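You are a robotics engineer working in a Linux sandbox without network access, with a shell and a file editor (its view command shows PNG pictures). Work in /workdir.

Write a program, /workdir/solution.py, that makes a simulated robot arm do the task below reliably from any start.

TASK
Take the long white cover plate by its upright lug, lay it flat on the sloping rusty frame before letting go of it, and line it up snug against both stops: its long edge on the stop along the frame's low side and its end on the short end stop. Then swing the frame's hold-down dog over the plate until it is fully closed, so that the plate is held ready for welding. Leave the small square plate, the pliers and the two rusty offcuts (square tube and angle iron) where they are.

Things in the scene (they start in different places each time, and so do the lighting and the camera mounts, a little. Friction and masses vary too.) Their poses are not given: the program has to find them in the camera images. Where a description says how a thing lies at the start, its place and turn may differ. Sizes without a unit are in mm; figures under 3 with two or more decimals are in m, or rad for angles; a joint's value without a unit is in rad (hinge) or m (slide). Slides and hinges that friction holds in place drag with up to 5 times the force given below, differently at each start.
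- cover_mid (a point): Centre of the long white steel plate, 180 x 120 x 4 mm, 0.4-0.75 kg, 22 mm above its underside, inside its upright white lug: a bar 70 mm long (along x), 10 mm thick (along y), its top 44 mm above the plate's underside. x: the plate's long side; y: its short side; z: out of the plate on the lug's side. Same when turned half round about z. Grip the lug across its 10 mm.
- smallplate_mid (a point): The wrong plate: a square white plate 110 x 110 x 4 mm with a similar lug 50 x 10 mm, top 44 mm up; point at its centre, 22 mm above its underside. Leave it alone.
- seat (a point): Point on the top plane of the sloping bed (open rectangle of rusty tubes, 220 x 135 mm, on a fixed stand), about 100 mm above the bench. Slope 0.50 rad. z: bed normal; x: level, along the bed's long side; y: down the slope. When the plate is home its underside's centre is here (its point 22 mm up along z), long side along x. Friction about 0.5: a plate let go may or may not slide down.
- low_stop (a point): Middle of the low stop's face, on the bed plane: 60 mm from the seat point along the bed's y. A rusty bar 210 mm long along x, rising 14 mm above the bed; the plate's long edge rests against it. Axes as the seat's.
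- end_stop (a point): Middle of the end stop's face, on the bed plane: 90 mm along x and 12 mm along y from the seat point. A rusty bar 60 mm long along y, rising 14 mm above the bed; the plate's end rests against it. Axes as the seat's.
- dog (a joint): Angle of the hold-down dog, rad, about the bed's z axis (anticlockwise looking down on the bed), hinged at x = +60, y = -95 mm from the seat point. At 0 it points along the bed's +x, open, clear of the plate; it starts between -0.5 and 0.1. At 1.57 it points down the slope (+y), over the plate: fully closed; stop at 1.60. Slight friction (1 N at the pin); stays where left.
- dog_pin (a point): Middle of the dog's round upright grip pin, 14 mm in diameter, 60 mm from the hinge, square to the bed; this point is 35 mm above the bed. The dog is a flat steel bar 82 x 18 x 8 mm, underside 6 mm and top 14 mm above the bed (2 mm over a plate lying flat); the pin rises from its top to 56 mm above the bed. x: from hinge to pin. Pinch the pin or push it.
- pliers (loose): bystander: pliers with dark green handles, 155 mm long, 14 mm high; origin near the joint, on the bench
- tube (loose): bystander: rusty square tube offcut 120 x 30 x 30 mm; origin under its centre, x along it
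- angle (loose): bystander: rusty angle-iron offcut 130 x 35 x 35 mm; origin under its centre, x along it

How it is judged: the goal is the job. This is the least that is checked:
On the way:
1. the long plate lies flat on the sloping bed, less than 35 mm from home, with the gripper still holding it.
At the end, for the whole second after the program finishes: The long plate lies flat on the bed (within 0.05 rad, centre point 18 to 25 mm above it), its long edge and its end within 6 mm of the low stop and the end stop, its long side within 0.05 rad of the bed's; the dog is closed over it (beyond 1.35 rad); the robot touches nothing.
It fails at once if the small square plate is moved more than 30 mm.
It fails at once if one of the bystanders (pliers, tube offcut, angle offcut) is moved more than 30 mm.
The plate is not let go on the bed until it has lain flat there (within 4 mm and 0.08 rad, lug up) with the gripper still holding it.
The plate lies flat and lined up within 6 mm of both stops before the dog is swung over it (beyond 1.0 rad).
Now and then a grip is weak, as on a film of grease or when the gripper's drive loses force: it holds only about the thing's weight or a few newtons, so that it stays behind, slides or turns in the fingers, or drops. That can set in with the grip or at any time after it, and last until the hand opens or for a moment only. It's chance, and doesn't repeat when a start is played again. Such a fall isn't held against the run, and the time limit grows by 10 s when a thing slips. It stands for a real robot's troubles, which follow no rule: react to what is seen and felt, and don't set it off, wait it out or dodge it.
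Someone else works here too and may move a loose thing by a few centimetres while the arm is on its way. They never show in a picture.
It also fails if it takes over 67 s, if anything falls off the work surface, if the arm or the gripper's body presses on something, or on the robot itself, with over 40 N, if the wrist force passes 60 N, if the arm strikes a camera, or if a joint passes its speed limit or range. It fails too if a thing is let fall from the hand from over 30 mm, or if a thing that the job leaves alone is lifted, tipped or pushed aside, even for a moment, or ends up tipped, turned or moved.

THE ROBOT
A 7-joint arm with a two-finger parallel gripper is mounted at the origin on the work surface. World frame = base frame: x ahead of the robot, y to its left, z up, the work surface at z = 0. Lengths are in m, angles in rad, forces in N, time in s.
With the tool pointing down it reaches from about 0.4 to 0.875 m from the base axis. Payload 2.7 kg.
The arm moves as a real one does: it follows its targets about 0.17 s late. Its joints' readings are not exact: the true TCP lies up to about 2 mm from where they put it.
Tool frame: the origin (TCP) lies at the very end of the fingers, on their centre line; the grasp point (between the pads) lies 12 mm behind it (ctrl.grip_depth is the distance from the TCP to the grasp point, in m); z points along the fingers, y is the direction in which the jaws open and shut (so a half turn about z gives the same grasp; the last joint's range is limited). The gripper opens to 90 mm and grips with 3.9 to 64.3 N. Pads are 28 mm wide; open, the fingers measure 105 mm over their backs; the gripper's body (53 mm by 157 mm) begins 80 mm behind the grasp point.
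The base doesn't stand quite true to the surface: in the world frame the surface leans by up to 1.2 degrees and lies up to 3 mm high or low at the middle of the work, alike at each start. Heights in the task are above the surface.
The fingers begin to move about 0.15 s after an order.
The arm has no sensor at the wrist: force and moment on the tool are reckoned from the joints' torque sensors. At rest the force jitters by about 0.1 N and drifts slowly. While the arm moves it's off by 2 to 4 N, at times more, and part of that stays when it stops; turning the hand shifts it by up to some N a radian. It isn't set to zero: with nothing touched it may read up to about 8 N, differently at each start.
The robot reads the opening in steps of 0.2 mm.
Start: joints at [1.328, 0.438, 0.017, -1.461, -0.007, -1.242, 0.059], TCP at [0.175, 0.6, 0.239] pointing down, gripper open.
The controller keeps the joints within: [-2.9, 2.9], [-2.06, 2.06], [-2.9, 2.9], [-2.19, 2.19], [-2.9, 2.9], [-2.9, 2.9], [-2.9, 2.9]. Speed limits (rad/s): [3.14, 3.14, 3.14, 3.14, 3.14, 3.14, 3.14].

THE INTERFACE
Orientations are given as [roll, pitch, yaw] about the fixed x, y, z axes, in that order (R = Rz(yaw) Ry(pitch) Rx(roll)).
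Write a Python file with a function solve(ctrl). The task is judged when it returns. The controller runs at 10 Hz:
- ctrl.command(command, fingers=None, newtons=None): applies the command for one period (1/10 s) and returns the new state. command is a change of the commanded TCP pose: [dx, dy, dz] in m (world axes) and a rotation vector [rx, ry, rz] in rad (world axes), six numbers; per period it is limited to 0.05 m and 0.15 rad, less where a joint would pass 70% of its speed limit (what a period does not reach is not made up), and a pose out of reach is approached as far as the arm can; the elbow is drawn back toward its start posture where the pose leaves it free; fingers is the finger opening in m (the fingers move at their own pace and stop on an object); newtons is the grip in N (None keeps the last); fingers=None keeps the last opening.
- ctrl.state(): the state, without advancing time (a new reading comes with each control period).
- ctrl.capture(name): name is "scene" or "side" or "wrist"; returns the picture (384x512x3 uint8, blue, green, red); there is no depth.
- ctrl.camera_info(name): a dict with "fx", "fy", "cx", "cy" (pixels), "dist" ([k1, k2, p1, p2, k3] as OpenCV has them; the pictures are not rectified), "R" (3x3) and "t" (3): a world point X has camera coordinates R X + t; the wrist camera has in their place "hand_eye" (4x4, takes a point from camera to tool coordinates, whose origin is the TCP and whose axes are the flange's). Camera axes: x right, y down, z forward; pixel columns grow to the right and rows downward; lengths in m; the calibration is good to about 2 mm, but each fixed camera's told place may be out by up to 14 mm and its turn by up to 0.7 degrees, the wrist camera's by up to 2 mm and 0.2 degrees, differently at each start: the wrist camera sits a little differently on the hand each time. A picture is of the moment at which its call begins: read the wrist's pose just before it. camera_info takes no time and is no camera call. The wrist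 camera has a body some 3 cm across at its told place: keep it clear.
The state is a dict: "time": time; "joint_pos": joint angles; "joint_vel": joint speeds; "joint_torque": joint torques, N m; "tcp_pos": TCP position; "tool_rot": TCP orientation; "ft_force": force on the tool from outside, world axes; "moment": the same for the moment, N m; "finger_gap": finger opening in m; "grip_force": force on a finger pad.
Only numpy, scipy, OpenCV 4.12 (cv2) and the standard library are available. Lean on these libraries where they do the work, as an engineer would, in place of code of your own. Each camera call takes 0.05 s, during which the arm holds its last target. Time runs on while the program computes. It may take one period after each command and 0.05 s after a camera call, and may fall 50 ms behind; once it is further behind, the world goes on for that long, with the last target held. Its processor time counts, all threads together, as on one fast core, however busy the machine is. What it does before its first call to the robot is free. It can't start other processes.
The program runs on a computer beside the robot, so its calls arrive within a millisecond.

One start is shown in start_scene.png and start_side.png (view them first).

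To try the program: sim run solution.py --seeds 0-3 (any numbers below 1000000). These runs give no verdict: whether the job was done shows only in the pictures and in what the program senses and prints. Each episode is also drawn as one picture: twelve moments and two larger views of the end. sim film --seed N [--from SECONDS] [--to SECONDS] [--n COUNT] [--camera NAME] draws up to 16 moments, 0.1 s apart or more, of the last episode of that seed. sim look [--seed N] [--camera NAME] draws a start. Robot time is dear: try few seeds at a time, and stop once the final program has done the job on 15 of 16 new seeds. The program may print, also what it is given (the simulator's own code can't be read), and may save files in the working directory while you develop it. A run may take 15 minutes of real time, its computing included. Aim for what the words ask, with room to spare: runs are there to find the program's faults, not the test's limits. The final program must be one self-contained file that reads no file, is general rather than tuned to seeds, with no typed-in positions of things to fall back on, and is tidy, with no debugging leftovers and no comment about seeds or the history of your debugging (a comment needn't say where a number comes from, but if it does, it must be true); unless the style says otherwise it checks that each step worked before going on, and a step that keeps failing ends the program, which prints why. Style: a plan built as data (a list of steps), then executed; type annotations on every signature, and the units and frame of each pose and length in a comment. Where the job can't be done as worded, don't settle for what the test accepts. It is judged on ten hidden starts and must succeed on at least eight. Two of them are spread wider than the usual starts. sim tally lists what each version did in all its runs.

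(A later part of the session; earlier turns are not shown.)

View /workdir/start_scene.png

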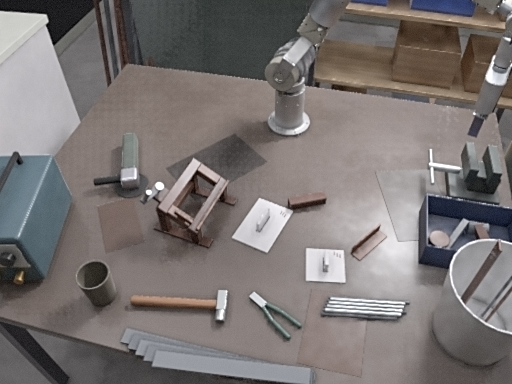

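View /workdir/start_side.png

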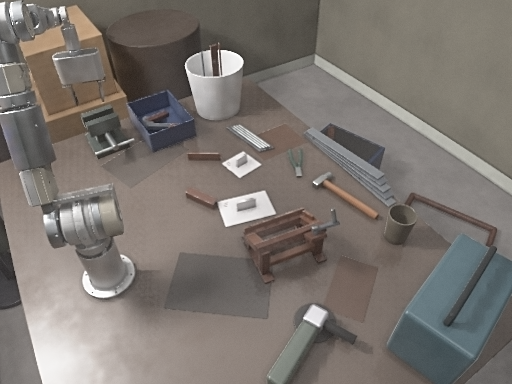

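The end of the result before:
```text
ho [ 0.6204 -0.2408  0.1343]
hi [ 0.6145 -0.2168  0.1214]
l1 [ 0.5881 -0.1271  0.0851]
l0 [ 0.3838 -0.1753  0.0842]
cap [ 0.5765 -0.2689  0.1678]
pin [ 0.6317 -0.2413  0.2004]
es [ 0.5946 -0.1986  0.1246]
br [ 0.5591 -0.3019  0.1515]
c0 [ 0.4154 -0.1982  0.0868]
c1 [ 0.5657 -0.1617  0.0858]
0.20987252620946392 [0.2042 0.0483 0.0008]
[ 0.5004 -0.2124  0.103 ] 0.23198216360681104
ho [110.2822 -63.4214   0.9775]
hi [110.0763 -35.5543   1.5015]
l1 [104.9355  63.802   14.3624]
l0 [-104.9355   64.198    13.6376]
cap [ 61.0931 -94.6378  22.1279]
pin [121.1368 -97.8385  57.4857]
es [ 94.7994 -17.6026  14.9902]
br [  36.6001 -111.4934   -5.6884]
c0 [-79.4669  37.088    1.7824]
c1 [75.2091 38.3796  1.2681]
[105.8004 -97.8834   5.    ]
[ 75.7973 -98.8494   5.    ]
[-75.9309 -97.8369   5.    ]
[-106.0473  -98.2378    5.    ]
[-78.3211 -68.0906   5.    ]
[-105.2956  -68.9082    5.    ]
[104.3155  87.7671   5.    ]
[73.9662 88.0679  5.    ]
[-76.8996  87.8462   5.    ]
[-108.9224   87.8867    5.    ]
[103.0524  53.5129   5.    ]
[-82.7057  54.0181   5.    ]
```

```bash
cd /workdir; cat > part_vision.py <<'E'
"""Seat the long cover plate on the sloping frame and close the hold-down dog over it.

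Units: m, rad, N and s throughout, unless a comment says mm or px.
A pose is a 4x4 matrix; "a in b" takes points from frame a to frame b.
Frames: world (the robot's base); tool (at the TCP, z along the fingers, y across the jaws);
plate (centre of its underside, x along it, z on the lug's side); bed (at the seat point,
y down the slope, z its normal); stand (on the bench under the seat point, z up, x as the bed's).
"""
from __future__ import annotations

from dataclasses import dataclass, field
from itertools import product
from typing import Any, Callable, Sequence

import cv2
import numpy as np
from scipy import ndimage
from scipy.optimize import least_squares
from scipy.spatial.transform import Rotation

Array = np.ndarray
Pose = np.ndarray
MM = 1e-3


# ---------------------------------------------------------------- geometry

def pose(xyz: Sequence[float] = (0, 0, 0), rotvec: Sequence[float] = (0, 0, 0)) -> Pose:
    """Pose from a position (m) and a rotation vector (rad), both in the parent frame."""
    out = np.eye(4)
    out[:3, :3] = cv2.Rodrigues(np.array(rotvec, float))[0]
    out[:3, 3] = xyz
    return out


def turn(angle: float) -> Pose:
    """Turn about z (rad)."""
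    return pose(rotvec=(0, 0, angle))


def inv(a: Pose) -> Pose:
    return np.linalg.inv(a)


def apply(a: Pose, points: Array) -> Array:
    """Points (m) taken from a pose's own frame to its parent frame."""
    return points @ a[:3, :3].T + a[:3, 3]


def between(a: Pose, b: Pose) -> Array:
    """Shift (m) and rotation vector (rad) that lead from a to b, in their parent's axes."""
    return np.r_[b[:3, 3] - a[:3, 3], Rotation.from_matrix(b[:3, :3] @ a[:3, :3].T).as_rotvec()]


def moved(a: Pose, change: Array) -> Pose:
    """The pose a after a shift (m) and rotation vector (rad) in its parent's axes."""
    out = pose(a[:3, 3] + change[:3], change[3:])
    out[:3, :3] = out[:3, :3] @ a[:3, :3]
    return out


def apart(a: Pose, b: Pose) -> tuple[float, float]:
    """Distance (m) and angle (rad) between two poses."""
    change = between(a, b)
    return float(np.linalg.norm(change[:3])), float(np.linalg.norm(change[3:]))


# ---------------------------------------------------------------- edge models

@dataclass
class Box:
    place: Pose  # the box's centre in the model's frame
    half: Array  # half sizes, m, along the box's own axes


@dataclass
class Model:
    points: Array  # samples on the edges, m, model frame
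    tangents: Array  # unit direction of the edge at each sample, model frame
    boxes: list[Box]  # solids that can hide samples


def box(x: Sequence[float], y: Sequence[float], z: Sequence[float], frame: Pose = np.eye(4)) -> Box:
    """Box from its limits in mm along the axes of `frame` (a pose in the model's frame)."""
    limits = np.sort([x, y, z], axis=1) * MM
    return Box(frame @ pose(limits.mean(1)), (limits[:, 1] - limits[:, 0]) / 2)


def edge_model(boxes: list[Box], spacing: float, solids: list[Box] | None = None) -> Model:
    """Samples every `spacing` m along the edges of the boxes."""
    points, tangents = [], []
    for b, axis in product(boxes, range(3)):
        count = int(2 * b.half[axis] / spacing)
        for signs in product((-1, 1), repeat=2):
            local = np.tile(np.insert(signs, axis, 0) * b.half, (count, 1))
            local[:, axis] = (np.arange(count) - (count - 1) / 2) * spacing
            points.append(apply(b.place, local))
            tangents.append(np.tile(b.place[:3, axis], (count, 1)))
    return Model(np.vstack(points), np.vstack(tangents), boxes if solids is None else solids)


def unhidden(model: Model, eye: Array) -> Array:
    """Which samples have a free line of sight to `eye` (m, model frame)."""
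    free = np.ones(len(model.points), bool)
    for b in model.boxes:
        to_box = inv(b.place)
        start = apply(to_box, model.points)
        ray = apply(to_box, eye) - start + 1e-12
        inner = np.maximum(b.half - 0.2 * MM, 0)
        near, far = (-inner - start) / ray, (inner - start) / ray
        enter, leave = np.minimum(near, far).max(1), np.maximum(near, far).min(1)
        free &= (enter >= leave) | (leave <= 0)
    return free


# ---------------------------------------------------------------- pictures

@dataclass
class View:
    image: Array  # undistorted picture, BGR, float32
    lens: Array  # 3x3 camera matrix, px
    camera: Pose  # camera in world
    usable: Array  # False where the gripper is in the picture
    fields: dict[float, Array] = field(default_factory=dict)

    def project(self, points: Array) -> Array:
        """Pixels (column, row) of world points (m)."""
        rays = apply(inv(self.camera), points) @ self.lens.T
        return rays[..., :2] / np.maximum(rays[..., 2:], 1e-3)

    def lookup(self, layer: Array, pixels: Array) -> Array:
        """Values of a picture-sized layer at an (n, m, 2) array of pixels; 0 outside."""
        return cv2.remap(layer, pixels.astype(np.float32), None, cv2.INTER_LINEAR)

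    def edge_field(self, blur: float) -> Array:
        """Edge direction as (cos, sin) of its doubled angle, of length 0 (flat) to 1 (clear edge)."""
        if blur not in self.fields:
            gx, gy = (cv2.Sobel(self.image, cv2.CV_32F, *d, scale=1 / 8) for d in ((1, 0), (0, 1)))
            xx, yy, xy = (np.einsum("ijk,ijk->ij", a, b) for a, b in ((gx, gx), (gy, gy), (gx, gy)))
            weight = self.usable / (xx + yy + np.float32(EDGE_CONTRAST ** 2))
            self.fields[blur] = cv2.GaussianBlur(cv2.merge([(xx - yy) * weight, 2 * xy * weight]), (0, 0), blur)
        return self.fields[blur]


EDGE_CONTRAST = 9.0  # grey levels per px at which an edge counts half
BODY_ROW = 330  # px: the gripper's body fills the wrist picture below this row
# Corners of one finger with some margin, m, tool frame, y counted outward from its pad.
FINGER = np.array([(x, y, z) for z, width, back in ((2, 17, 10), (-75, 22, 26))
                   for x in (-width, width) for y in (-2, back)]) * MM


def make_view(picture: Array, info: dict[str, Any], tool: Pose, gap: float) -> View:
    """A picture with its camera's pose; `tool` is the tool in world, `gap` the jaws' opening (m)."""
    lens = np.array([[info["fx"], 0, info["cx"]], [0, info["fy"], info["cy"]], [0, 0, 1]])
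    image = cv2.undistort(picture, lens, np.asarray(info["dist"])).astype(np.float32)
    usable = np.zeros(picture.shape[:2], np.uint8)
    usable[4:-4, 4:-4] = 1
    if "hand_eye" not in info:
        return View(image, lens, inv(pose(info["t"], cv2.Rodrigues(np.asarray(info["R"]))[0].ravel())), usable)
    view = View(image, lens, tool @ np.asarray(info["hand_eye"]), usable)
    usable[BODY_ROW:] = 0
    for side in (-1, 1):
        corners = view.project(apply(tool, (FINGER + (0, gap / 2, 0)) * (1, side, 1)))
        cv2.fillConvexPoly(usable, cv2.convexHull(corners.astype(np.int32)), 0)
    return view


def seen_edges(view: View, model: Model, place: Pose) -> tuple[Array, Array, Array]:
    """Unhidden samples (m, model frame), their pixels and their unit normals in the picture."""
    keep = unhidden(model, apply(inv(place), view.camera[:3, 3]))
    points = model.points[keep]
    pixels = view.project(apply(place, points))
    along = view.project(apply(place, points + MM * model.tangents[keep])) - pixels
    along /= np.linalg.norm(along, axis=1, keepdims=True) + 1e-9
    return points, pixels, along[:, ::-1] * (-1, 1)


def agreement(view: View, pixels: Array, normals: Array, blur: float) -> Array:
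    """How well (-1 to 1) the picture's edges at (n, m, 2) pixels agree with m model normals."""
    found = view.lookup(view.edge_field(blur), pixels)
    nx, ny = normals.T.astype(np.float32)
    return found[..., 0] * (nx * nx - ny * ny) + found[..., 1] * (2 * nx * ny)


def support(views: list[View], model: Model, place: Pose) -> float:
    """Mean agreement of the model's edges in sight with the pictures; `place` is model in world."""
    total, count = 0.0, 0.0
    for view in views:
        points, pixels, normals = seen_edges(view, model, place)
        if len(points):
            total += agreement(view, pixels[None], normals, 0.7).sum()
            count += view.lookup(view.usable, pixels[None]).sum()
    return float(total / max(count, 0.15 * len(model.points)))


def scan(view: View, model: Model, base: Pose, reach: float, step: float, turns: Array) -> tuple[float, Pose]:
    """Best match among shifts (up to `reach` m, every `step` m) and turns (rad) in the xy plane of `base`."""
    ticks = np.arange(-round(reach / step), round(reach / step) + 1) * step
    shifts = np.array([(x, y, 0) for x in ticks for y in ticks])
    to_rays = (view.lens @ (inv(view.camera) @ base)[:3]).astype(np.float32)
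    shift_rays = (shifts @ to_rays[:, :3].T).astype(np.float32)[:, None]
    blur = max(1.0, round(0.5 * step * view.lens[0, 0] / np.linalg.norm(view.camera[:3, 3] - base[:3, 3])))
    best = (-1.0, base)
    for angle in turns:
        points, _, normals = seen_edges(view, model, base @ turn(angle))
        stride = 1 + len(points) // 200
        rays = shift_rays + apply(to_rays, apply(turn(angle), points[::stride])).astype(np.float32)
        scores = agreement(view, rays[..., :2] / rays[..., 2:], normals[::stride], blur).mean(1)
        if scores.max() > best[0]:
            best = (float(scores.max()), base @ pose(shifts[scores.argmax()], (0, 0, angle)))
    return best


def match_edges(view: View, model: Model, place: Pose, reach: int) -> tuple[Array, Array, Array, Array]:
    """For each sample in sight: its point, the clearest edge within `reach` px, its normal and a weight."""
    points, pixels, normals = seen_edges(view, model, place)
    offsets = np.arange(-reach - 1, reach + 1.01, 0.5)
    line = pixels[:, None] + offsets[:, None] * normals[:, None]
    along = (normals[:, ::-1] * (1, -1))[:, None]
    colours = sum(view.lookup(view.image, line + k * along) for k in (-1.5, 0, 1.5)) / 3
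    slope = np.linalg.norm(colours[:, 2:] - colours[:, :-2], axis=2)
    is_peak = (slope[:, 1:-1] >= slope[:, :-2]) & (slope[:, 1:-1] > slope[:, 2:])
    merit = slope[:, 1:-1] * is_peak * np.exp(-0.5 * (offsets[2:-2] / reach) ** 2)
    rows, peak = np.arange(len(points)), merit.argmax(1) + 1
    before, top, after = (slope[rows, peak + k] for k in (-1, 0, 1))
    offset = offsets[peak + 1] + 0.25 * (after - before) / np.maximum(2 * top - before - after, 1e-3)
    weight = top ** 2 / (top ** 2 + (2 * EDGE_CONTRAST) ** 2)
    keep = (merit.max(1) > 0) & view.lookup(view.usable, line).all(1)
    return points[keep], (pixels + offset[:, None] * normals)[keep], normals[keep], weight[keep]


def refine(views: list[View], model: Model, place: Pose, reaches: Sequence[int] = (6, 4, 2, 2)) -> Pose:
    """Fit all six freedoms of `place` (model in world) to the edges, searching `reaches` px in turn."""
    slack = np.array([0.01, 0.01, 0.01, 0.05, 0.05, 0.05])  # m and rad that cost as much as 1 px
    for reach in reaches:
        matches = [match_edges(view, model, place, reach) for view in views]

        def misfit(change: Array) -> Array:
            trial = place @ pose(change[:3] * slack[:3], change[3:] * slack[3:])
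            return np.concatenate([change] + [
                ((view.project(apply(trial, points)) - pixels) * normals).sum(1) * np.sqrt(weight)
                for view, (points, pixels, normals, weight) in zip(views, matches)])

        change = slack * least_squares(misfit, np.zeros(6), loss="cauchy", f_scale=reach / 4, max_nfev=8).x
        place = place @ pose(change[:3], change[3:])
    return place
E
cat > dev.py <<'E'
import pickle,cv2,numpy as np
np.set_printoptions(precision=4,suppress=True,linewidth=170)
def toolpose(S,s):
    T=np.eye(4);T[:3,:3]=S.Rotation.from_euler('xyz',s['tool_rot']).as_matrix();T[:3,3]=s['tcp_pos'];return T
def draw(S,v,items,k=2):
    im=v.image.copy();im[v.usable==0]*=(1,.6,.6);im=cv2.resize(im.astype(np.uint8),None,fx=k,fy=k,interpolation=cv2.INTER_CUBIC)
    for m,T in items:
        for p in S.seen_edges(v,m,T)[1]:
            if abs(p).max()<2000: cv2.circle(im,tuple(((p+.5)*k*16-8).astype(int).tolist()),14,(0,255,0),-1,cv2.LINE_AA,4)
    return im
def grid(ims,n):
    ims=ims+[ims[0]*0]*(-len(ims)%n);return np.vstack([np.hstack(ims[i:i+n]) for i in range(0,len(ims),n)])
E
cat > fitdims.py <<'E'
import part_vision as S
from part_vision import *
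from dev import *
BED=pose((0,0,.1),(-.5,0,0))
p=dict(hy0=-65,hy1=-36,ly0=40,ly1=68,rx=110,t=28,cx0=77,cx1=106,ct=28,ls=68,es=98,bx0=36,bx1=84,by=-112,bz0=-18,bz1=-6,fx0=76,fx1=106,fy0=-98,fy1=88,fz=6,lx0=78,lx1=104,a0=-70,a1=-44,b0=28,b1=54,sy0=-67,sy1=-47,sz0=40,sz1=60)
def mk(p):
    g=type('o',(),p)
    B=[box((-g.rx,g.rx),(g.hy0,g.hy1),(-g.t,0),BED),box((-g.rx,g.rx),(g.ly0,g.ly1),(-g.t,0),BED),box((-105,105),(60,g.ls),(0,14),BED),box((90,g.es),(-18,42),(0,14),BED),box((g.bx0,g.bx1),(g.by,g.hy0),(g.bz0,g.bz1),BED),box((-g.lx0,g.lx0),(g.sy0,g.sy1),(g.sz0,g.sz1))]
    for s in(-1,1):
        B+=[box((s*g.cx0,s*g.cx1),(g.hy1,g.ly0),(-g.ct,0),BED),box((s*g.fx0,s*g.fx1),(g.fy0,g.fy1),(0,g.fz)),box((s*g.lx0,s*g.lx1),(g.a0,g.a1),(g.fz,105)),box((s*g.lx0,s*g.lx1),(g.b0,g.b1),(g.fz,55))]
    return edge_model(B,.004)
data=[]
for k in(0,1):
    D=pickle.load(open(f'd/p1_{k}.pkl','rb'));W=[make_view(i,D['info']['wrist'],toolpose(S,s),s['finger_gap']) for s,i in D['w'][1:]]
    sc,T=scan(W[1],mk(p),pose((.5,-.2,.002)),.08,.004,np.arange(-.6,.6,.04));T=refine(W,mk(p),T);print(sc,T[:3,3]);data.append([W,[T]*5])
def tot(p):
    m=mk(p);return sum(agreement(v,*(lambda a:(a[1][None],a[2]))(seen_edges(v,m,T)),.7).sum()-.2*len(seen_edges(v,m,T)[0]) for W,Ts in data for v,T in zip(W,Ts))
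for it,ds in enumerate([np.arange(-6,6.1,1.5),np.arange(-2,2.1,1),np.arange(-1,1.1,.5)]):
    for k in p:
        dd=np.arange(-30,30,2.) if it==0 and k[:2]=='sz' else ds
        p[k]+=float(dd[np.argmax([tot({**p,k:p[k]+d}) for d in dd])])
    for d in data:
        T=refine(d[0],mk(p),d[1][0]);d[1]=[T]*5 
        print(between(np.eye(4),T),support(d[0],mk(p),T))
    print(p)
for d in data:
    for v in d[0]:print(between(d[1][0],refine([v],mk(p),d[1][0]))*1e3)
cv2.imwrite('a.png',grid([draw(S,data[k][0][i],[(mk(p),data[k][1][i])]) for k,i in((0,2),(1,3),(1,1),(0,4))],2))
E
time python3 fitdims.py
```

View /workdir/a.png

```text
0.31318342685699463 [ 0.4688 -0.1563  0.0027]
0.302559494972229 [ 0.4998 -0.2129  0.0052]
[ 0.4688 -0.157   0.0032 -0.0309 -0.0044 -0.0478] 0.4813585576486241
[ 0.5    -0.2136  0.005  -0.0147  0.0016  0.2337] 0.4710729341600662
{'hy0': -65.0, 'hy1': -36.0, 'ly0': 40.0, 'ly1': 72.5, 'rx': 110.0, 't': 23.5, 'cx0': 78.5, 'cx1': 106.0, 'ct': 23.5, 'ls': 68.0, 'es': 98.0, 'bx0': 36.0, 'bx1': 85.5, 'by': -112.0, 'bz0': -18.0, 'bz1': -7.5, 'fx0': 74.5, 'fx1': 110.5, 'fy0': -98.0, 'fy1': 91.0, 'fz': 0.0, 'lx0': 78.0, 'lx1': 102.5, 'a0': -70.0, 'a1': -50.0, 'b0': 32.5, 'b1': 54.0, 'sy0': -70.0, 'sy1': -47.0, 'sz0': 62.0, 'sz1': 60.0}
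[ 0.4687 -0.1569  0.0031 -0.0296 -0.004  -0.0469] 0.48776339579356687
[ 0.5001 -0.2136  0.0046 -0.0139  0.0023  0.2328] 0.48750341469302705
{'hy0': -64.0, 'hy1': -35.0, 'ly0': 40.0, 'ly1': 72.5, 'rx': 110.0, 't': 23.5, 'cx0': 77.5, 'cx1': 106.0, 'ct': 22.5, 'ls': 67.0, 'es': 98.0, 'bx0': 36.0, 'bx1': 85.5, 'by': -112.0, 'bz0': -19.0, 'bz1': -8.5, 'fx0': 75.5, 'fx1': 110.5, 'fy0': -96.0, 'fy1': 91.0, 'fz': 0.0, 'lx0': 78.0, 'lx1': 102.5, 'a0': -69.0, 'a1': -49.0, 'b0': 32.5, 'b1': 55.0, 'sy0': -70.0, 'sy1': -46.0, 'sz0': 62.0, 'sz1': 60.0}
[ 0.4687 -0.157   0.0032 -0.0306 -0.0059 -0.0471] 0.5048576765581791
[ 0.5001 -0.2136  0.0047 -0.0148  0.0011  0.2331] 0.4991224106911307
{'hy0': -64.5, 'hy1': -35.5, 'ly0': 40.0, 'ly1': 71.5, 'rx': 110.0, 't': 23.5, 'cx0': 77.5, 'cx1': 106.0, 'ct': 22.5, 'ls': 67.5, 'es': 98.5, 'bx0': 36.0, 'bx1': 86.0, 'by': -111.5, 'bz0': -19.0, 'bz1': -8.0, 'fx0': 75.5, 'fx1': 110.5, 'fy0': -96.0, 'fy1': 91.0, 'fz': -0.5, 'lx0': 78.0, 'lx1': 102.5, 'a0': -69.0, 'a1': -49.0, 'b0': 33.5, 'b1': 56.0, 'sy0': -70.0, 'sy1': -46.0, 'sz0': 61.5, 'sz1': 60.0}
[-0.4159 -1.1869  2.8941 -5.6095 17.6068  0.8877]
[-0.6061  0.3946  1.8795  1.6736 22.2206 -3.4211]
[ 3.4546  2.7611  2.8468 20.3574 12.996  -0.0958]
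[-0.7038  1.4294  2.1503 16.4009  4.9377  0.3296]
[ 0.9658  1.624  -2.4217 15.521   3.5697  0.8055]
[-1.9655 -0.3867 -0.8309 -0.4263 16.3597 -2.4076]
[ -0.2932  -1.3869  -1.4662 -11.4637   2.235   -1.1089]
[ 1.7689 -2.2147 -2.6603 -7.0083  5.1412 -3.0436]
[ 0.1844 -0.2621  0.5464  0.8213 -3.3765  0.4335]
[ 0.4191  0.7964 -3.5057 -1.2335 -1.0934  0.7751]

real	0m56.467s
user	0m58.887s
sys	0m0.251s
```

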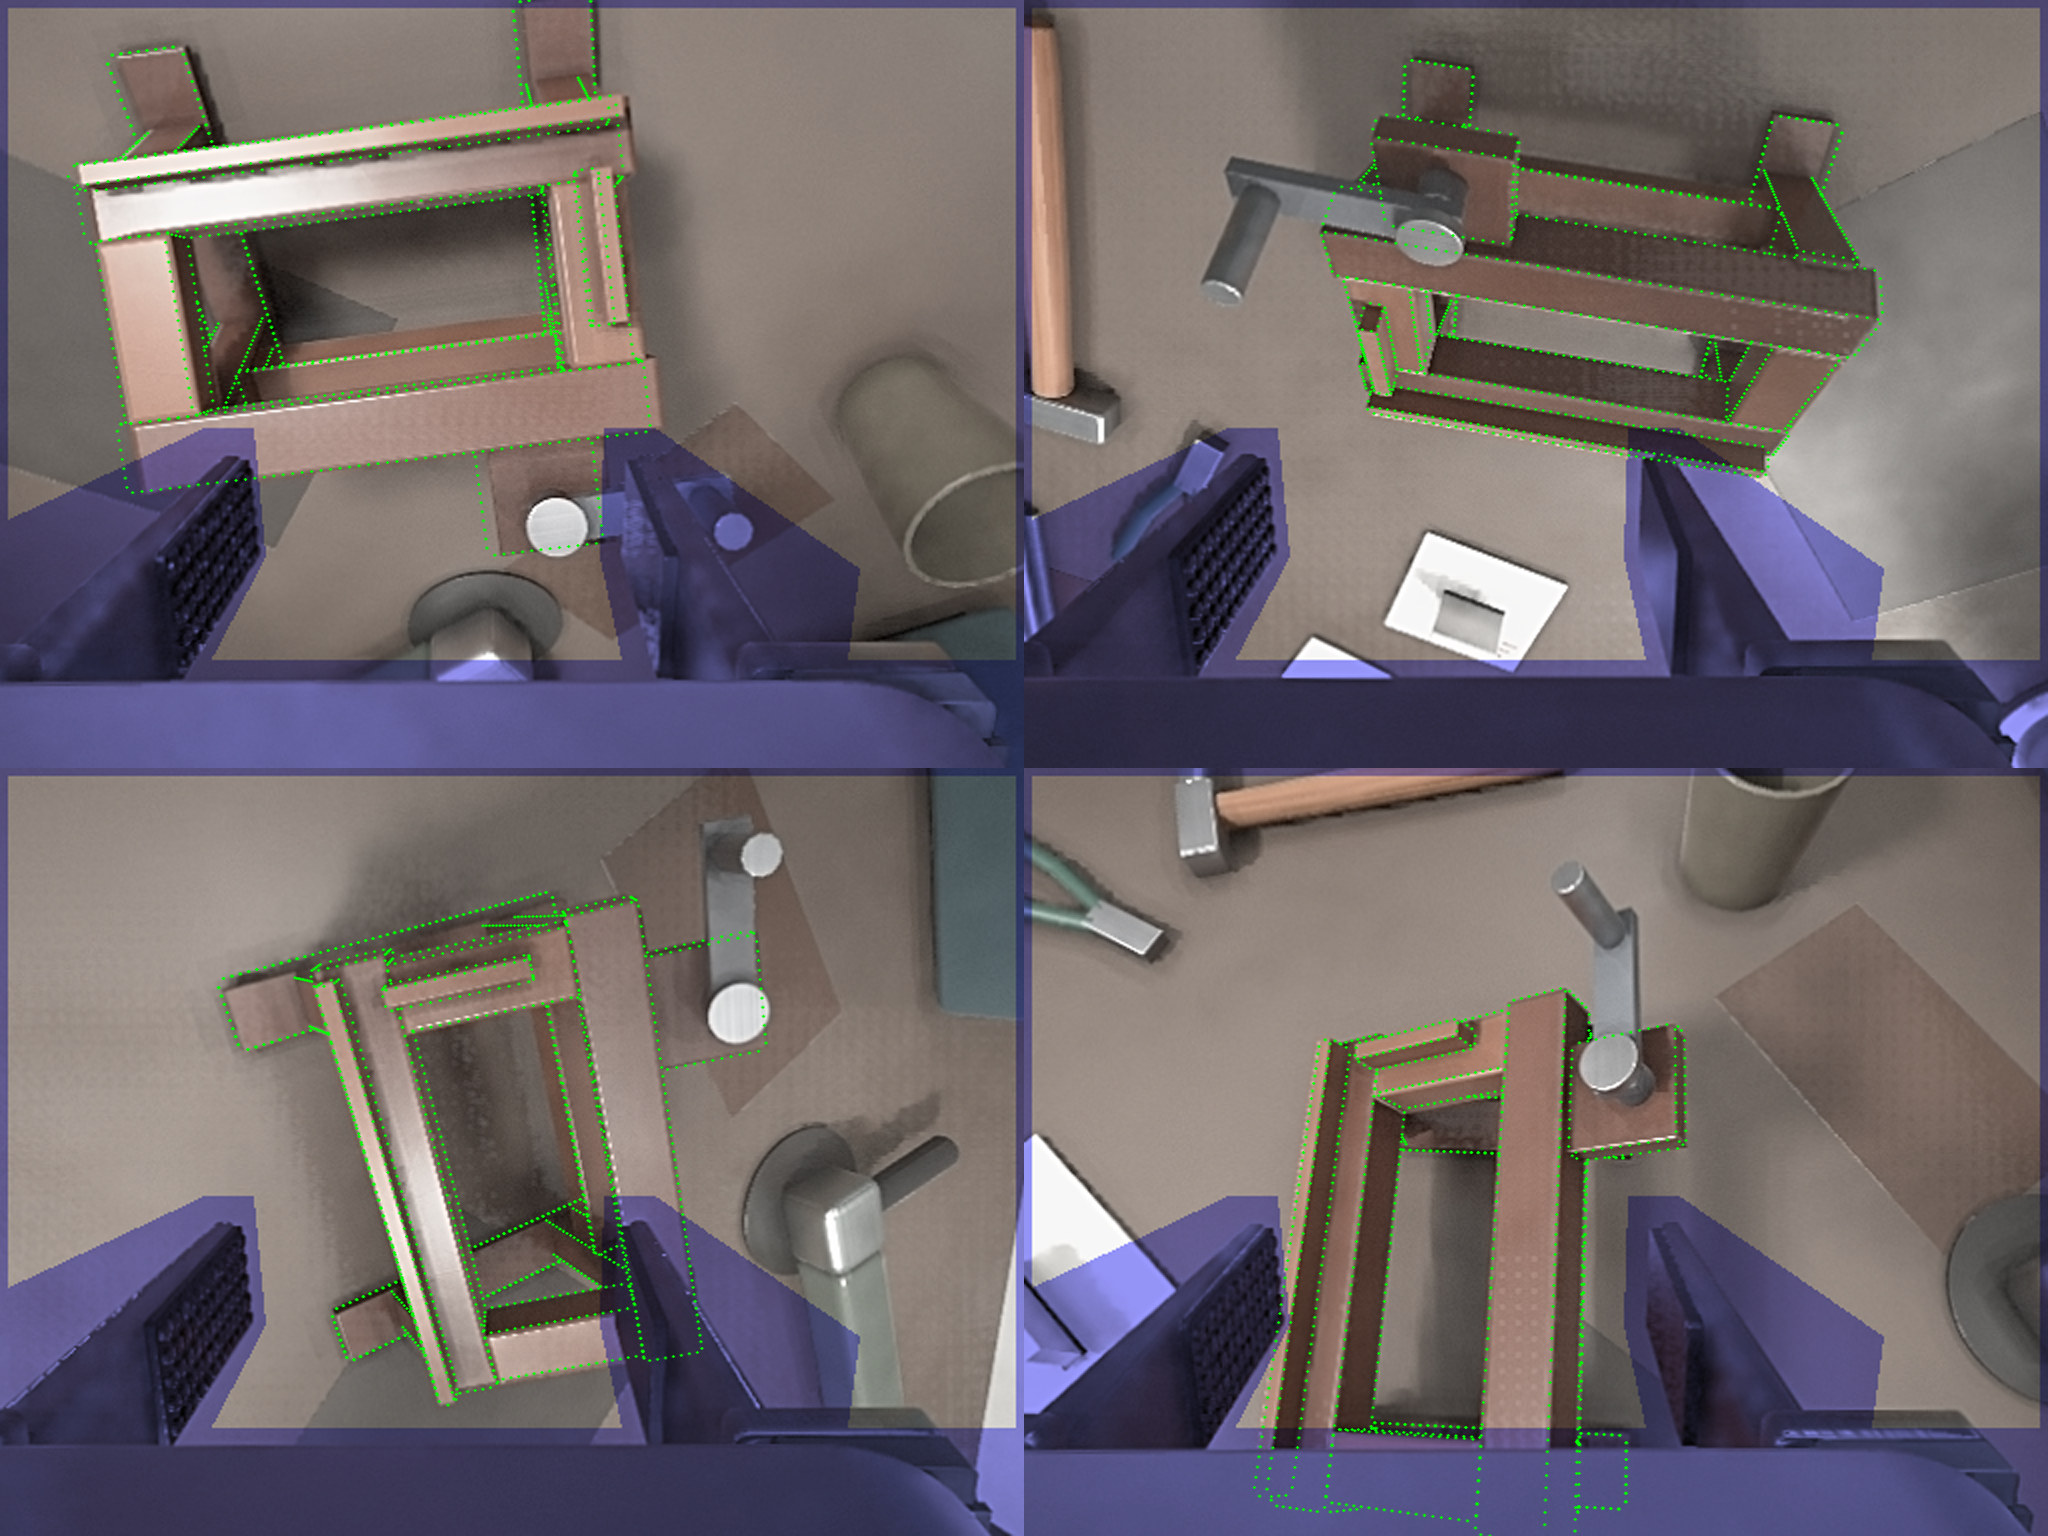

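```bash
cd /workdir; python3 - <<'E'
s=open('fitdims.py').read()
s=s.replace("hy1=-36,ly0=40,ly1=68,rx=110,t=28,cx0=77,cx1=106,ct=28","hy1=-35,ly0=40,ly1=70,rx=110,t=24,cx0=77,cx1=106,ct=24").replace("sz0=40,sz1=60","sz0=40,sz1=60,ctop=0").replace("(-g.ct,0)","(-g.ct,g.ctop)")
s=s.replace("data.append([W,[T]*5])","data.append([W,[refine([v],mk(p),T,(7,6,4,3,2,2)) for v in W]])")
s=s.replace("T=refine(d[0],mk(p),d[1][0]);d[1]=[T]*5 ","d[1]=[refine([v],mk(p),T,(4,3,2,2)) for v,T in zip(*d)]").replace("print(between(np.eye(4),T),support(d[0],mk(p),T))","print([round(support([v],mk(p),T),2) for v,T in zip(*d)])")
s=s.replace("np.arange(-30,30,2.) if it==0 and k[:2]=='sz' else ds","ds").replace("np.arange(-6,6.1,1.5),np.arange(-2,2.1,1),np.arange(-1,1.1,.5)","np.arange(-4,4.1,1),np.arange(-2,2.1,1),np.arange(-1,1.1,.5),np.arange(-1,1.1,.5)").replace("-.2*len","-.35*len")
s=s.replace("for v in d[0]:print(between(d[1][0],refine([v],mk(p),d[1][0]))*1e3)","for T in d[1]:print(between(np.eye(4),T@BED@pose(rotvec=(.5,0,0)))*1e3)")
open('fitdims.py','w').write(s)
E
python3 fitdims.py
```

View /workdir/a.png

```text
0.2965999245643616 [ 0.4686 -0.1565  0.0031]
0.29887115955352783 [ 0.4998 -0.213   0.0049]
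[0.52, 0.58, 0.54, 0.52, 0.61]
[0.52, 0.49, 0.59, 0.5, 0.56]
{'hy0': -65.0, 'hy1': -35.0, 'ly0': 40.0, 'ly1': 71.0, 'rx': 109.0, 't': 24.0, 'cx0': 77.0, 'cx1': 106.0, 'ct': 23.0, 'ls': 68.0, 'es': 98.0, 'bx0': 36.0, 'bx1': 85.0, 'by': -112.0, 'bz0': -19.0, 'bz1': -6.0, 'fx0': 75.0, 'fx1': 106.0, 'fy0': -99.0, 'fy1': 88.0, 'fz': 3.0, 'lx0': 76.0, 'lx1': 103.0, 'a0': -70.0, 'a1': -48.0, 'b0': 31.0, 'b1': 54.0, 'sy0': -71.0, 'sy1': -47.0, 'sz0': 41.0, 'sz1': 61.0, 'ctop': 0.0}
[0.52, 0.58, 0.54, 0.52, 0.61]
[0.52, 0.49, 0.59, 0.5, 0.56]
{'hy0': -65.0, 'hy1': -35.0, 'ly0': 40.0, 'ly1': 71.0, 'rx': 109.0, 't': 24.0, 'cx0': 77.0, 'cx1': 106.0, 'ct': 23.0, 'ls': 68.0, 'es': 98.0, 'bx0': 36.0, 'bx1': 85.0, 'by': -112.0, 'bz0': -19.0, 'bz1': -7.0, 'fx0': 75.0, 'fx1': 106.0, 'fy0': -98.0, 'fy1': 88.0, 'fz': 2.0, 'lx0': 76.0, 'lx1': 103.0, 'a0': -70.0, 'a1': -50.0, 'b0': 31.0, 'b1': 54.0, 'sy0': -71.0, 'sy1': -47.0, 'sz0': 41.0, 'sz1': 61.0, 'ctop': 0.0}
[0.53, 0.58, 0.54, 0.53, 0.61]
[0.52, 0.52, 0.59, 0.5, 0.57]
{'hy0': -64.5, 'hy1': -35.0, 'ly0': 40.0, 'ly1': 71.5, 'rx': 109.5, 't': 24.0, 'cx0': 76.5, 'cx1': 106.0, 'ct': 22.5, 'ls': 68.0, 'es': 98.0, 'bx0': 36.0, 'bx1': 85.5, 'by': -112.0, 'bz0': -18.5, 'bz1': -7.5, 'fx0': 75.5, 'fx1': 106.0, 'fy0': -99.0, 'fy1': 88.0, 'fz': 2.0, 'lx0': 76.0, 'lx1': 102.5, 'a0': -69.5, 'a1': -50.5, 'b0': 31.0, 'b1': 54.5, 'sy0': -71.0, 'sy1': -47.0, 'sz0': 41.0, 'sz1': 61.0, 'ctop': 0.0}
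[0.53, 0.58, 0.54, 0.53, 0.61]
[0.52, 0.52, 0.59, 0.5, 0.56]
{'hy0': -64.5, 'hy1': -35.5, 'ly0': 40.0, 'ly1': 71.5, 'rx': 109.5, 't': 24.0, 'cx0': 76.5, 'cx1': 106.0, 'ct': 22.5, 'ls': 68.0, 'es': 98.0, 'bx0': 36.0, 'bx1': 85.5, 'by': -112.0, 'bz0': -19.0, 'bz1': -7.5, 'fx0': 75.5, 'fx1': 106.0, 'fy0': -99.0, 'fy1': 88.0, 'fz': 2.0, 'lx0': 76.5, 'lx1': 102.5, 'a0': -69.5, 'a1': -50.0, 'b0': 31.0, 'b1': 54.5, 'sy0': -70.5, 'sy1': -47.0, 'sz0': 40.5, 'sz1': 61.0, 'ctop': 0.0}
[ 469.2293 -154.3426  105.2318  -34.1959    8.6865  -48.839 ]
[ 470.4514 -153.5966  106.5877  -19.8412   16.7775  -50.7851]
[ 473.452  -153.4289  106.0523   -2.7173    7.0767  -48.4916]
[ 468.1462 -153.7922  105.0188  -14.0481    3.3333  -45.1764]
[ 469.7089 -153.6371  100.1003  -13.1226   -8.2495  -45.6119]
[ 500.0008 -212.1932  104.0298  -20.3223   14.4067  230.8243]
[ 500.8662 -212.1244  104.9222   -3.0151   25.3981  227.3199]
[ 502.1064 -212.8072  104.64     -7.6578   15.6861  230.3062]
[ 500.0316 -211.6852  104.1044  -10.9609   -1.793   233.9699]
[ 500.926  -211.2652  100.0488   -5.0264   -8.208   236.5221]
```

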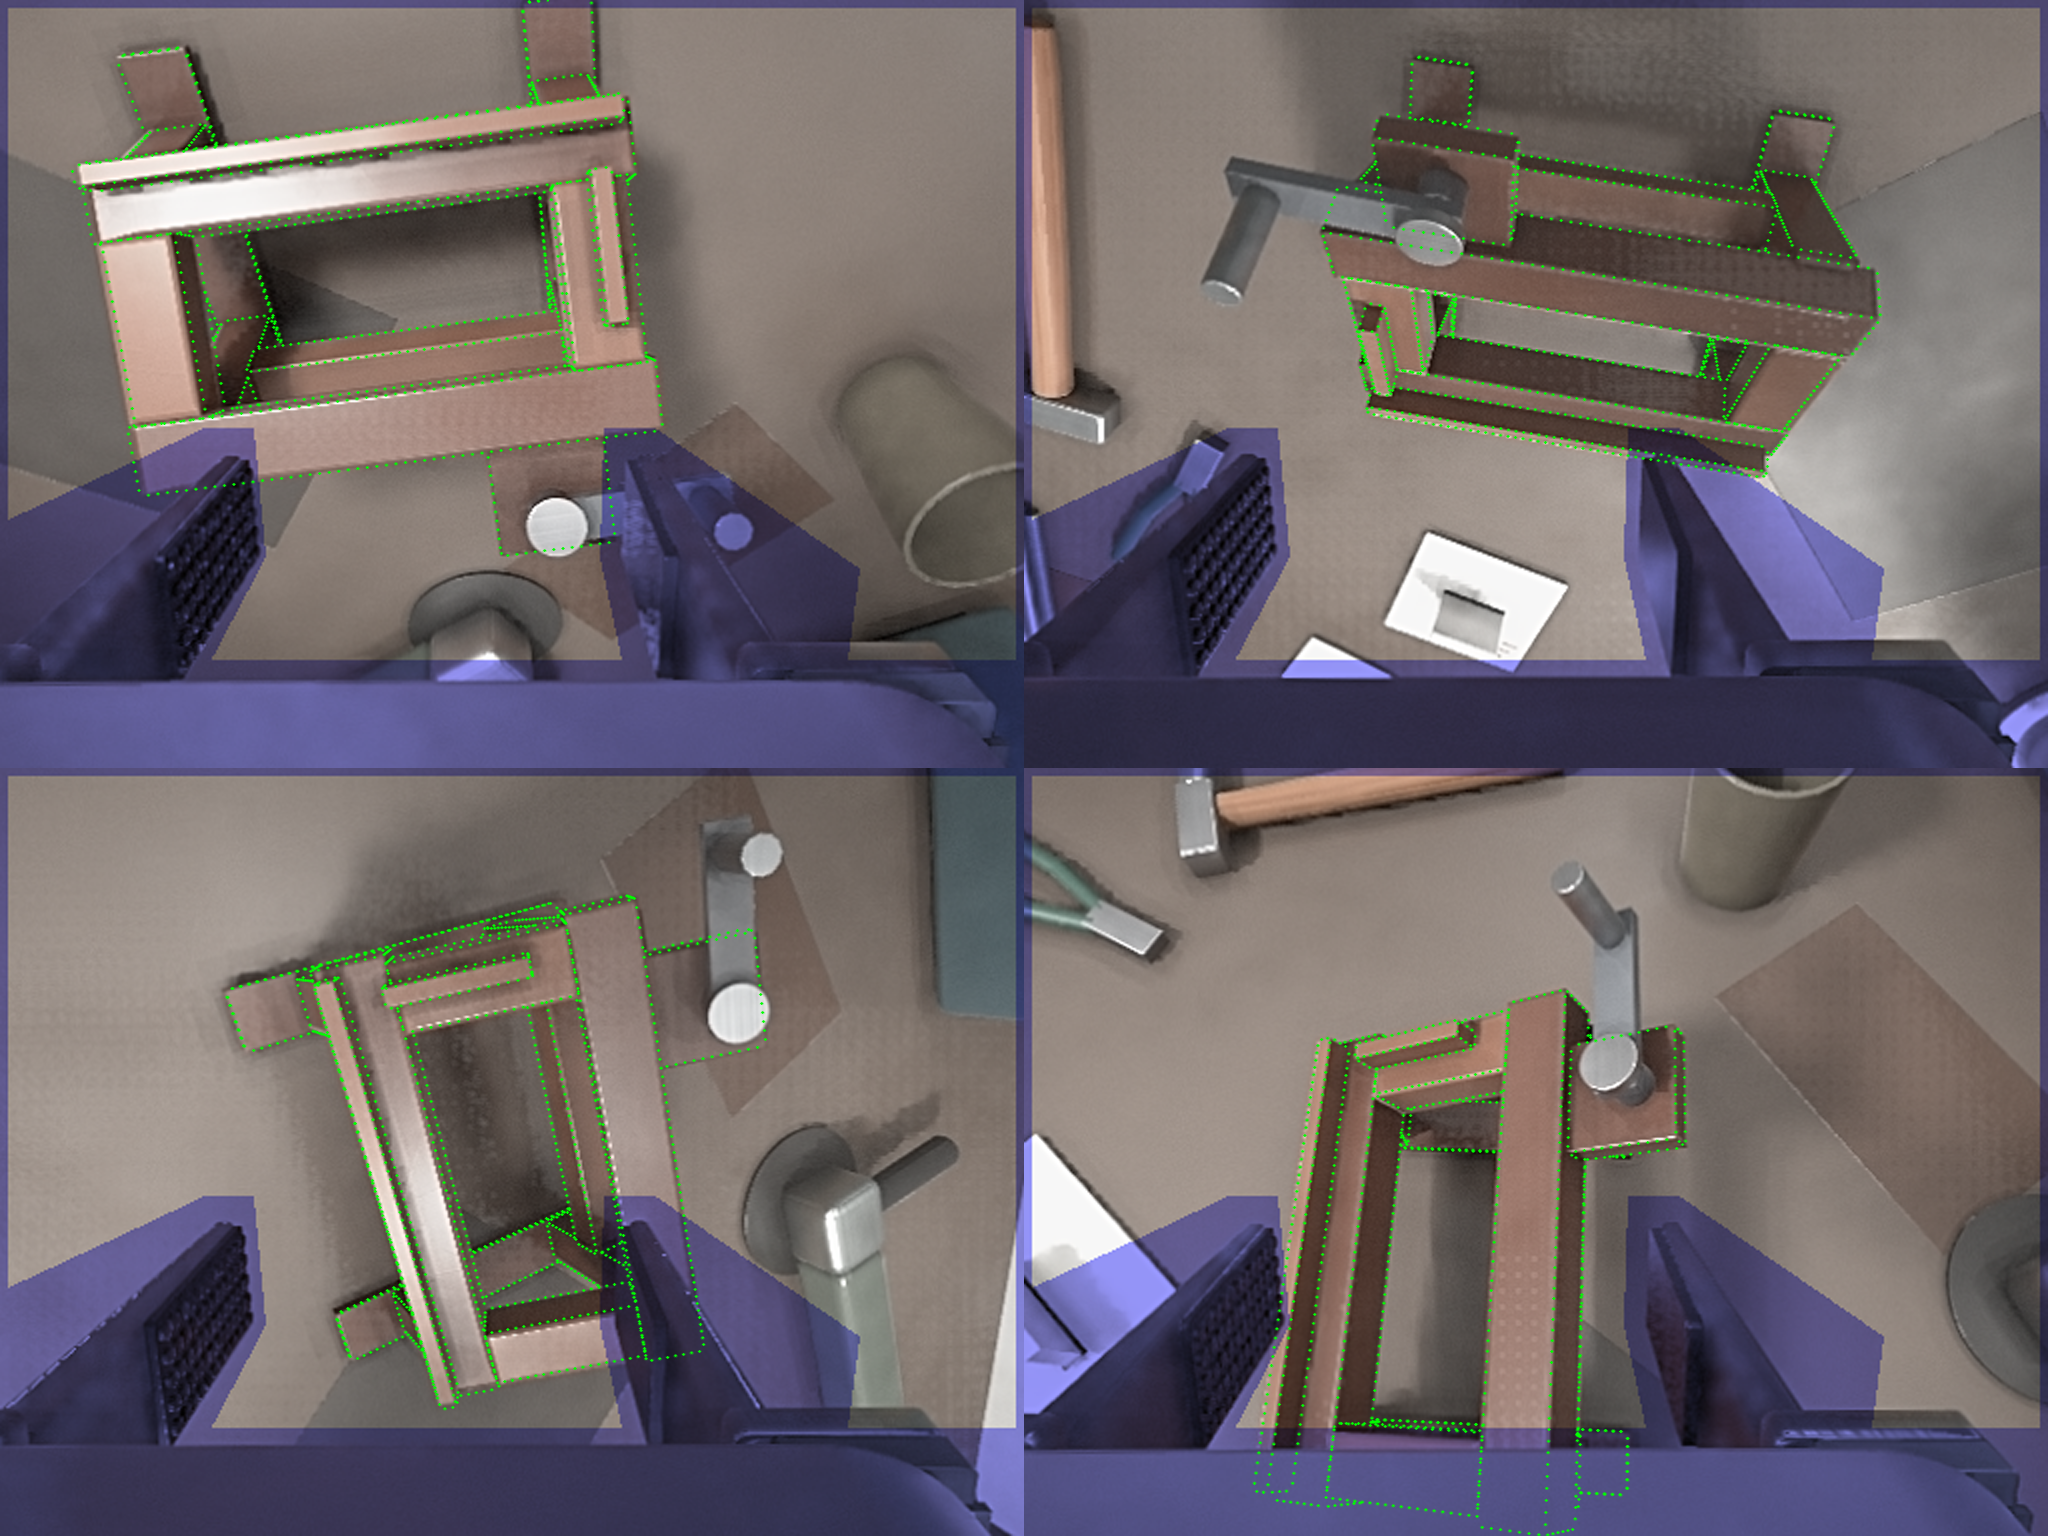

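```bash
cd /workdir; cat > probe2.py <<'E'
import numpy as np, pickle
from scipy.spatial.transform import Rotation as Rot
L=[]
def pose(s): return np.array(s['tcp_pos']), Rot.from_euler('xyz',s['tool_rot'])
def cmd(ctrl,c,**k):
    s=ctrl.command(c,**k);L.append((np.array(c),s));return s
def move(ctrl,p,R,v=0.35,w=1.0):
    p0,R0=pose(ctrl.state()); dp=np.array(p)-p0; dr=(R*R0.inv()).as_rotvec()
    n=int(np.ceil(max(np.linalg.norm(dp)/v,np.linalg.norm(dr)/w,0.3)*15))
    u=np.linspace(0,1,n+1); u=u*u*(3-2*u)
    for d in np.diff(u): s=cmd(ctrl,np.r_[dp*d,dr*d])
def down(yaw): return Rot.from_euler('xyz',[np.pi,0,yaw])
def solve(ctrl):
    np.set_printoptions(precision=2,suppress=True)
    L.append((np.zeros(6),ctrl.state()))
    p=np.array([0.66,0.02,0.15])
    move(ctrl,p,down(0.2))
    for i in range(20):
        s=cmd(ctrl,np.zeros(6),fingers=0.0,newtons=20);print((s['tcp_pos']-p)*1e3,s['joint_pos'],s['ft_force'],s['finger_gap'],s['grip_force'])
    move(ctrl,[0.66,0.02,0.012],down(0.2),v=.15)
    for i in range(4): s=cmd(ctrl,np.zeros(6))
    f0=s['ft_force']
    for i in range(30):
        s=cmd(ctrl,[0,0,-.0007,0,0,0]);print(s['tcp_pos']*1e3,s['ft_force']-f0)
        if s['ft_force'][2]-f0[2]>12:break
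    for i in range(5): s=cmd(ctrl,np.zeros(6));print('h',s['tcp_pos']*1e3,s['ft_force']-f0)
    pickle.dump(L,open('d/p2.pkl','wb'))
E
sim run probe2.py --seeds 0; cat > lag.py <<'E'
from dev import *
from scipy.spatial.transform import Rotation as Rot
from scipy.optimize import least_squares
L=pickle.load(open('d/p2.pkl','rb'))
C=np.array([l[0] for l in L]);P=np.array([l[1]['tcp_pos'] for l in L]);n=66
e=P[0]+np.cumsum(C[:,:3],0)-P
print(np.c_[C[:n,:3],e[:n]]*1e3)
S=[l[1] for l in L]+[s for s,_ in pickle.load(open('d/p1_0.pkl','rb'))['w']]
def fk(q,d):
    R=np.eye(3);p=np.zeros(3)
    for i,(ax,sg) in enumerate(zip('zyzyzyz',[1,1,1,-1,1,-1,1])):
        R=R@Rot.from_euler(ax,sg*q[i]).as_matrix()
        if i%2==0:p=p+R[:,2]*d[i//2]
    return p
r=least_squares(lambda d:np.concatenate([fk(s['joint_pos'],d)-s['tcp_pos'] for s in S[::3]+S[-6:]]),[.3,.4,.4,.3]);print(r.x,abs(r.fun).max())
E
python3 lag.py
```

```text
seed 0: ran (11.2 s)
  peaks (forces smoothed over 0.04 s; joint_speed as a share of its limit): {'wrist_N': 29.3, 'joint_speed': 0.18}
  printed:
    [-1.56  1.43  1.47] [ 0.22  0.62 -0.22 -1.42  0.14 -1.11 -0.22] [ 4.08 -1.38 -2.87] 0.089556 0.0
    [-0.48  0.72  0.91] [ 0.21  0.62 -0.21 -1.42  0.14 -1.11 -0.22] [ 3.61 -0.37 -2.23] 0.086904 0.0
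    [-0.05  0.79  0.14] [ 0.21  0.62 -0.2  -1.42  0.13 -1.11 -0.21] [ 4.02 -1.21 -3.56] 0.0765 0.0
    [ 0.39  0.9  -0.54] [ 0.2   0.62 -0.19 -1.42  0.12 -1.11 -0.21] [ 4.54 -1.31 -3.61] 0.064872 0.0
    [ 0.8   0.89 -1.18] [ 0.2   0.62 -0.18 -1.42  0.12 -1.11 -0.21] [ 4.65 -2.04 -3.26] 0.052836 0.0
    [ 1.29  0.84 -1.33] [ 0.19  0.62 -0.18 -1.42  0.11 -1.11 -0.2 ] [ 4.91 -2.17 -3.08] 0.0408 0.0
    [ 1.37  0.77 -0.25] [ 0.19  0.61 -0.17 -1.42  0.11 -1.11 -0.2 ] [ 4.12 -0.91 -2.71] 0.028764 0.0
    [0.43 0.59 0.29] [ 0.18  0.61 -0.16 -1.43  0.1  -1.11 -0.19] [ 4.98 -1.   -3.41] 0.016728 0.0
    [-0.26  0.47  0.67] [ 0.18  0.61 -0.15 -1.43  0.1  -1.11 -0.19] [ 5.45 -0.68 -3.31] 0.004896 0.0
    [-0.08  0.44  0.89] [ 0.17  0.6  -0.15 -1.43  0.09 -1.11 -0.19] [ 6.5  -1.4  -4.22] 0.000612 0.0
    [-0.    0.42  0.97] [ 0.17  0.6  -0.14 -1.43  0.09 -1.11 -0.19] [ 5.5  -1.64 -4.7 ] 0.000408 0.0
    [0.05 0.41 0.98] [ 0.17  0.6  -0.13 -1.44  0.09 -1.11 -0.18] [ 5.79 -1.7  -4.35] 0.000408 0.0
    [0.08 0.42 0.95] [ 0.16  0.6  -0.13 -1.44  0.08 -1.11 -0.18] [ 5.68 -1.69 -4.25] 0.000408 0.0
    [0.11 0.41 0.93] [ 0.16  0.6  -0.12 -1.44  0.08 -1.11 -0.18] [ 5.4  -1.58 -4.18] 0.000408 0.0
    [0.12 0.4  0.91] [ 0.16  0.6  -0.12 -1.44  0.07 -1.11 -0.17] [ 5.4  -1.66 -4.31] 0.000408 0.0
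    [0.14 0.4  0.9 ] [ 0.15  0.6  -0.11 -1.44  0.07 -1.11 -0.17] [ 5.39 -1.69 -4.34] 0.000408 0.0
    [0.15 0.4  0.89] [ 0.15  0.59 -0.11 -1.44  0.07 -1.11 -0.17] [ 5.24 -1.7  -4.39] 0.000408 0.0
    [0.15 0.4  0.89] [ 0.15  0.59 -0.1  -1.44  0.06 -1.11 -0.17] [ 5.3  -1.76 -4.32] 0.000408 0.0
    [0.16 0.41 0.89] [ 0.14  0.59 -0.1  -1.44  0.06 -1.11 -0.16] [ 5.15 -1.81 -4.3 ] 0.000408 0.0
    [0.16 0.4  0.88] [ 0.14  0.59 -0.09 -1.44  0.06 -1.11 -0.16] [ 5.28 -1.77 -4.3 ] 0.000408 0.0
    [660.    20.01  11.76] [0.68 0.49 0.11]
    [660.03  20.01  11.48] [ 1.19 -0.62 -0.38]
    [660.12  20.01  11.19] [ 1.22 -0.96 -0.25]
    [660.26  20.03  10.9 ] [ 1.93 -0.88 -0.28]
    [660.25  20.02  10.11] [ 2.44 -0.35 -0.55]
    [660.05  20.01   9.04] [ 2.01  0.   -0.62]
    [659.99  20.     8.18] [ 1.96  0.2  -0.6 ]
    [660.    20.     7.45] [ 2.13 -0.2   0.15]
    [660.    19.99   6.76] [ 1.37 -0.72  0.32]
    [660.    20.     6.07] [2.14 0.11 0.15]
    [660.01  20.     5.38] [ 1.54 -0.76  0.46]
    [660.01  20.     4.69] [ 0.64 -0.96  0.92]
    [660.01  20.     3.98] [ 0.13 -0.91  0.84]
    [660.01  20.     3.29] [ 1.44 -0.69  0.54]
    [660.01  19.99   2.59] [ 1.29 -1.21 -0.1 ]
    [660.01  20.     1.89] [ 0.62 -0.79  0.4 ]
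    [660.01  19.99   1.19] [ 1.4  -0.72 -0.1 ]
    [660.01  20.     0.49] [ 0.94 -0.63 -0.17]
    [660.01  19.99  -0.21] [ 0.39 -1.49  0.59]
    [660.02  19.99  -0.73] [-1.15 -1.54  4.3 ]
    [660.04  19.99  -0.74] [-2.2  -1.58  6.16]
    [660.04  19.99  -0.77] [-3.18 -1.33  8.55]
    [660.04  19.99  -0.82] [-4.3  -0.67 13.79]
    h [660.04  19.99  -0.84] [-4.97 -0.58 15.91]
    h [660.04  19.99  -0.86] [-5.94 -0.59 18.28]
    h [660.04  19.99  -0.87] [-6.83 -0.74 20.47]
    h [660.04  19.99  -0.88] [-7.64 -0.63 22.55]
    h [660.04  19.98  -0.89] [-8.53 -0.56 24.85]
seed 0 drawn, picture: /workdir/pics/film_4_0.png
1 run
[[  0.       0.       0.       0.       0.       0.    ]
 [  1.3095  -1.5645  -0.2365   1.3161  -1.5716  -0.2343]
 [  3.8204  -4.5643  -0.6901   5.1315  -6.1164  -1.07  ]
 [  6.1694  -7.3707  -1.1144  10.6495 -11.5723  -2.4224]
 [  8.3564  -9.9835  -1.5094  13.886  -15.4908  -2.9953]
 [ 10.3813 -12.4027  -1.8752  15.8567 -18.5876  -3.5485]
 [ 12.2443 -14.6284  -2.2117  17.8598 -21.7002  -4.1687]
 [ 13.9453 -16.6606  -2.5189  20.0619 -24.774   -4.719 ]
 [ 15.4842 -18.4992  -2.7969  22.2591 -27.6697  -5.1992]
 [ 16.8612 -20.1443  -3.0456  24.3449 -30.3311  -5.6036]
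 [ 18.0762 -21.5959  -3.2651  26.2387 -32.7384  -5.9583]
 [ 19.1292 -22.8539  -3.4553  27.9284 -34.8746  -6.2623]
 [ 20.0202 -23.9183  -3.6162  29.4117 -36.7058  -6.5252]
 [ 20.7492 -24.7893  -3.7479  30.7236 -38.2346  -6.7714]
 [ 21.3161 -25.4667  -3.8503  31.8355 -39.4787  -6.9863]
 [ 21.7211 -25.9505  -3.9235  32.7143 -40.4155  -7.1338]
 [ 21.9641 -26.2408  -3.9674  33.3561 -41.0714  -7.7979]
 [ 22.0451 -26.3376  -3.982   33.5854 -41.6004 -10.2824]
 [ 21.9641 -26.2408  -3.9674  33.6653 -41.6198 -11.6411]
 [ 21.7211 -25.9505  -3.9235  35.6058 -39.7578 -10.0954]
 [ 21.3161 -25.4667  -3.8503  36.9965 -38.1382  -8.7243]
 [ 20.7492 -24.7893  -3.7479  36.4143 -37.4599  -8.7123]
 [ 20.0202 -23.9183  -3.6162  35.5463 -36.4128  -8.6915]
 [ 19.1292 -22.8539  -3.4553  34.0589 -35.1121  -8.5681]
 [ 18.0762 -21.5959  -3.2651  31.7    -33.5401  -8.4026]
 [ 16.8612 -20.1443  -3.0456  29.0765 -31.0959  -8.2902]
 [ 15.4842 -18.4992  -2.7969  27.0252 -26.9032  -8.309 ]
 [ 13.9453 -16.6606  -2.5189  24.6685 -21.3544  -8.4835]
 [ 12.2443 -14.6284  -2.2117  22.2438 -16.4634  -8.4382]
 [ 10.3813 -12.4027  -1.8752  19.6482 -13.0269  -7.9944]
 [  8.3564  -9.9835  -1.5094  16.7678  -9.4959  -7.4613]
 [  6.1694  -7.3707  -1.1144  13.3843  -7.4426  -6.5142]
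 [  3.8204  -4.5643  -0.6901   8.8708  -7.0481  -4.6359]
 [  1.3095  -1.5645  -0.2365   4.5204  -4.035   -2.7403]
 [  0.       0.       0.       1.558   -1.4291  -1.4734]
 [  0.       0.       0.       0.484   -0.7152  -0.9091]
 [  0.       0.       0.       0.0476  -0.7894  -0.1449]
 [  0.       0.       0.      -0.3858  -0.9012   0.5361]
 [  0.       0.       0.      -0.8029  -0.8852   1.1802]
 [  0.       0.       0.      -1.2899  -0.8425   1.3255]
 [  0.       0.       0.      -1.3656  -0.7685   0.2502]
 [  0.       0.       0.      -0.4254  -0.5912  -0.2927]
 [  0.       0.       0.       0.2596  -0.4743  -0.6683]
 [  0.       0.       0.       0.0773  -0.4389  -0.8859]
 [  0.       0.       0.       0.0017  -0.4208  -0.9727]
 [  0.       0.       0.      -0.0498  -0.4142  -0.9758]
 [  0.       0.       0.      -0.0831  -0.4164  -0.9524]
 [  0.       0.       0.      -0.1083  -0.4115  -0.9279]
 [  0.       0.       0.      -0.1207  -0.4049  -0.9088]
 [  0.       0.       0.      -0.1403  -0.3997  -0.8992]
 [  0.       0.       0.      -0.1465  -0.4005  -0.8948]
 [  0.       0.       0.      -0.1499  -0.3999  -0.8897]
 [  0.       0.       0.      -0.1598  -0.4056  -0.8852]
 [  0.       0.       0.      -0.158   -0.399   -0.8845]
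 [ -0.0023  -0.0058  -2.0246  -0.2154  -0.4141  -2.8213]
 [ -0.0065  -0.0163  -5.6688  -0.3996  -0.4374  -7.501 ]
 [ -0.0099  -0.025   -8.7056  -0.7752  -0.5031 -14.1184]
 [ -0.0127  -0.032  -11.1351  -1.3938  -0.5325 -21.0819]
 [ -0.0147  -0.0372 -12.9572  -1.387   -0.5583 -23.9622]
 [ -0.0161  -0.0407 -14.1719  -0.888   -0.5631 -24.4445]
 [ -0.0168  -0.0425 -14.7793  -0.5183  -0.5212 -24.3481]
 [ -0.0168  -0.0425 -14.7793  -0.3265  -0.4841 -23.9785]
 [ -0.0161  -0.0407 -14.1719  -0.2184  -0.4594 -23.1183]
 [ -0.0147  -0.0372 -12.9572  -0.1436  -0.4489 -21.5694]
 [ -0.0127  -0.032  -11.1351  -0.0921  -0.4366 -19.2014]
 [ -0.0099  -0.025   -8.7056  -0.0309  -0.4204 -15.9257]]
[0.2635 0.4813 0.4358 0.3172] 0.036369744549352434
```

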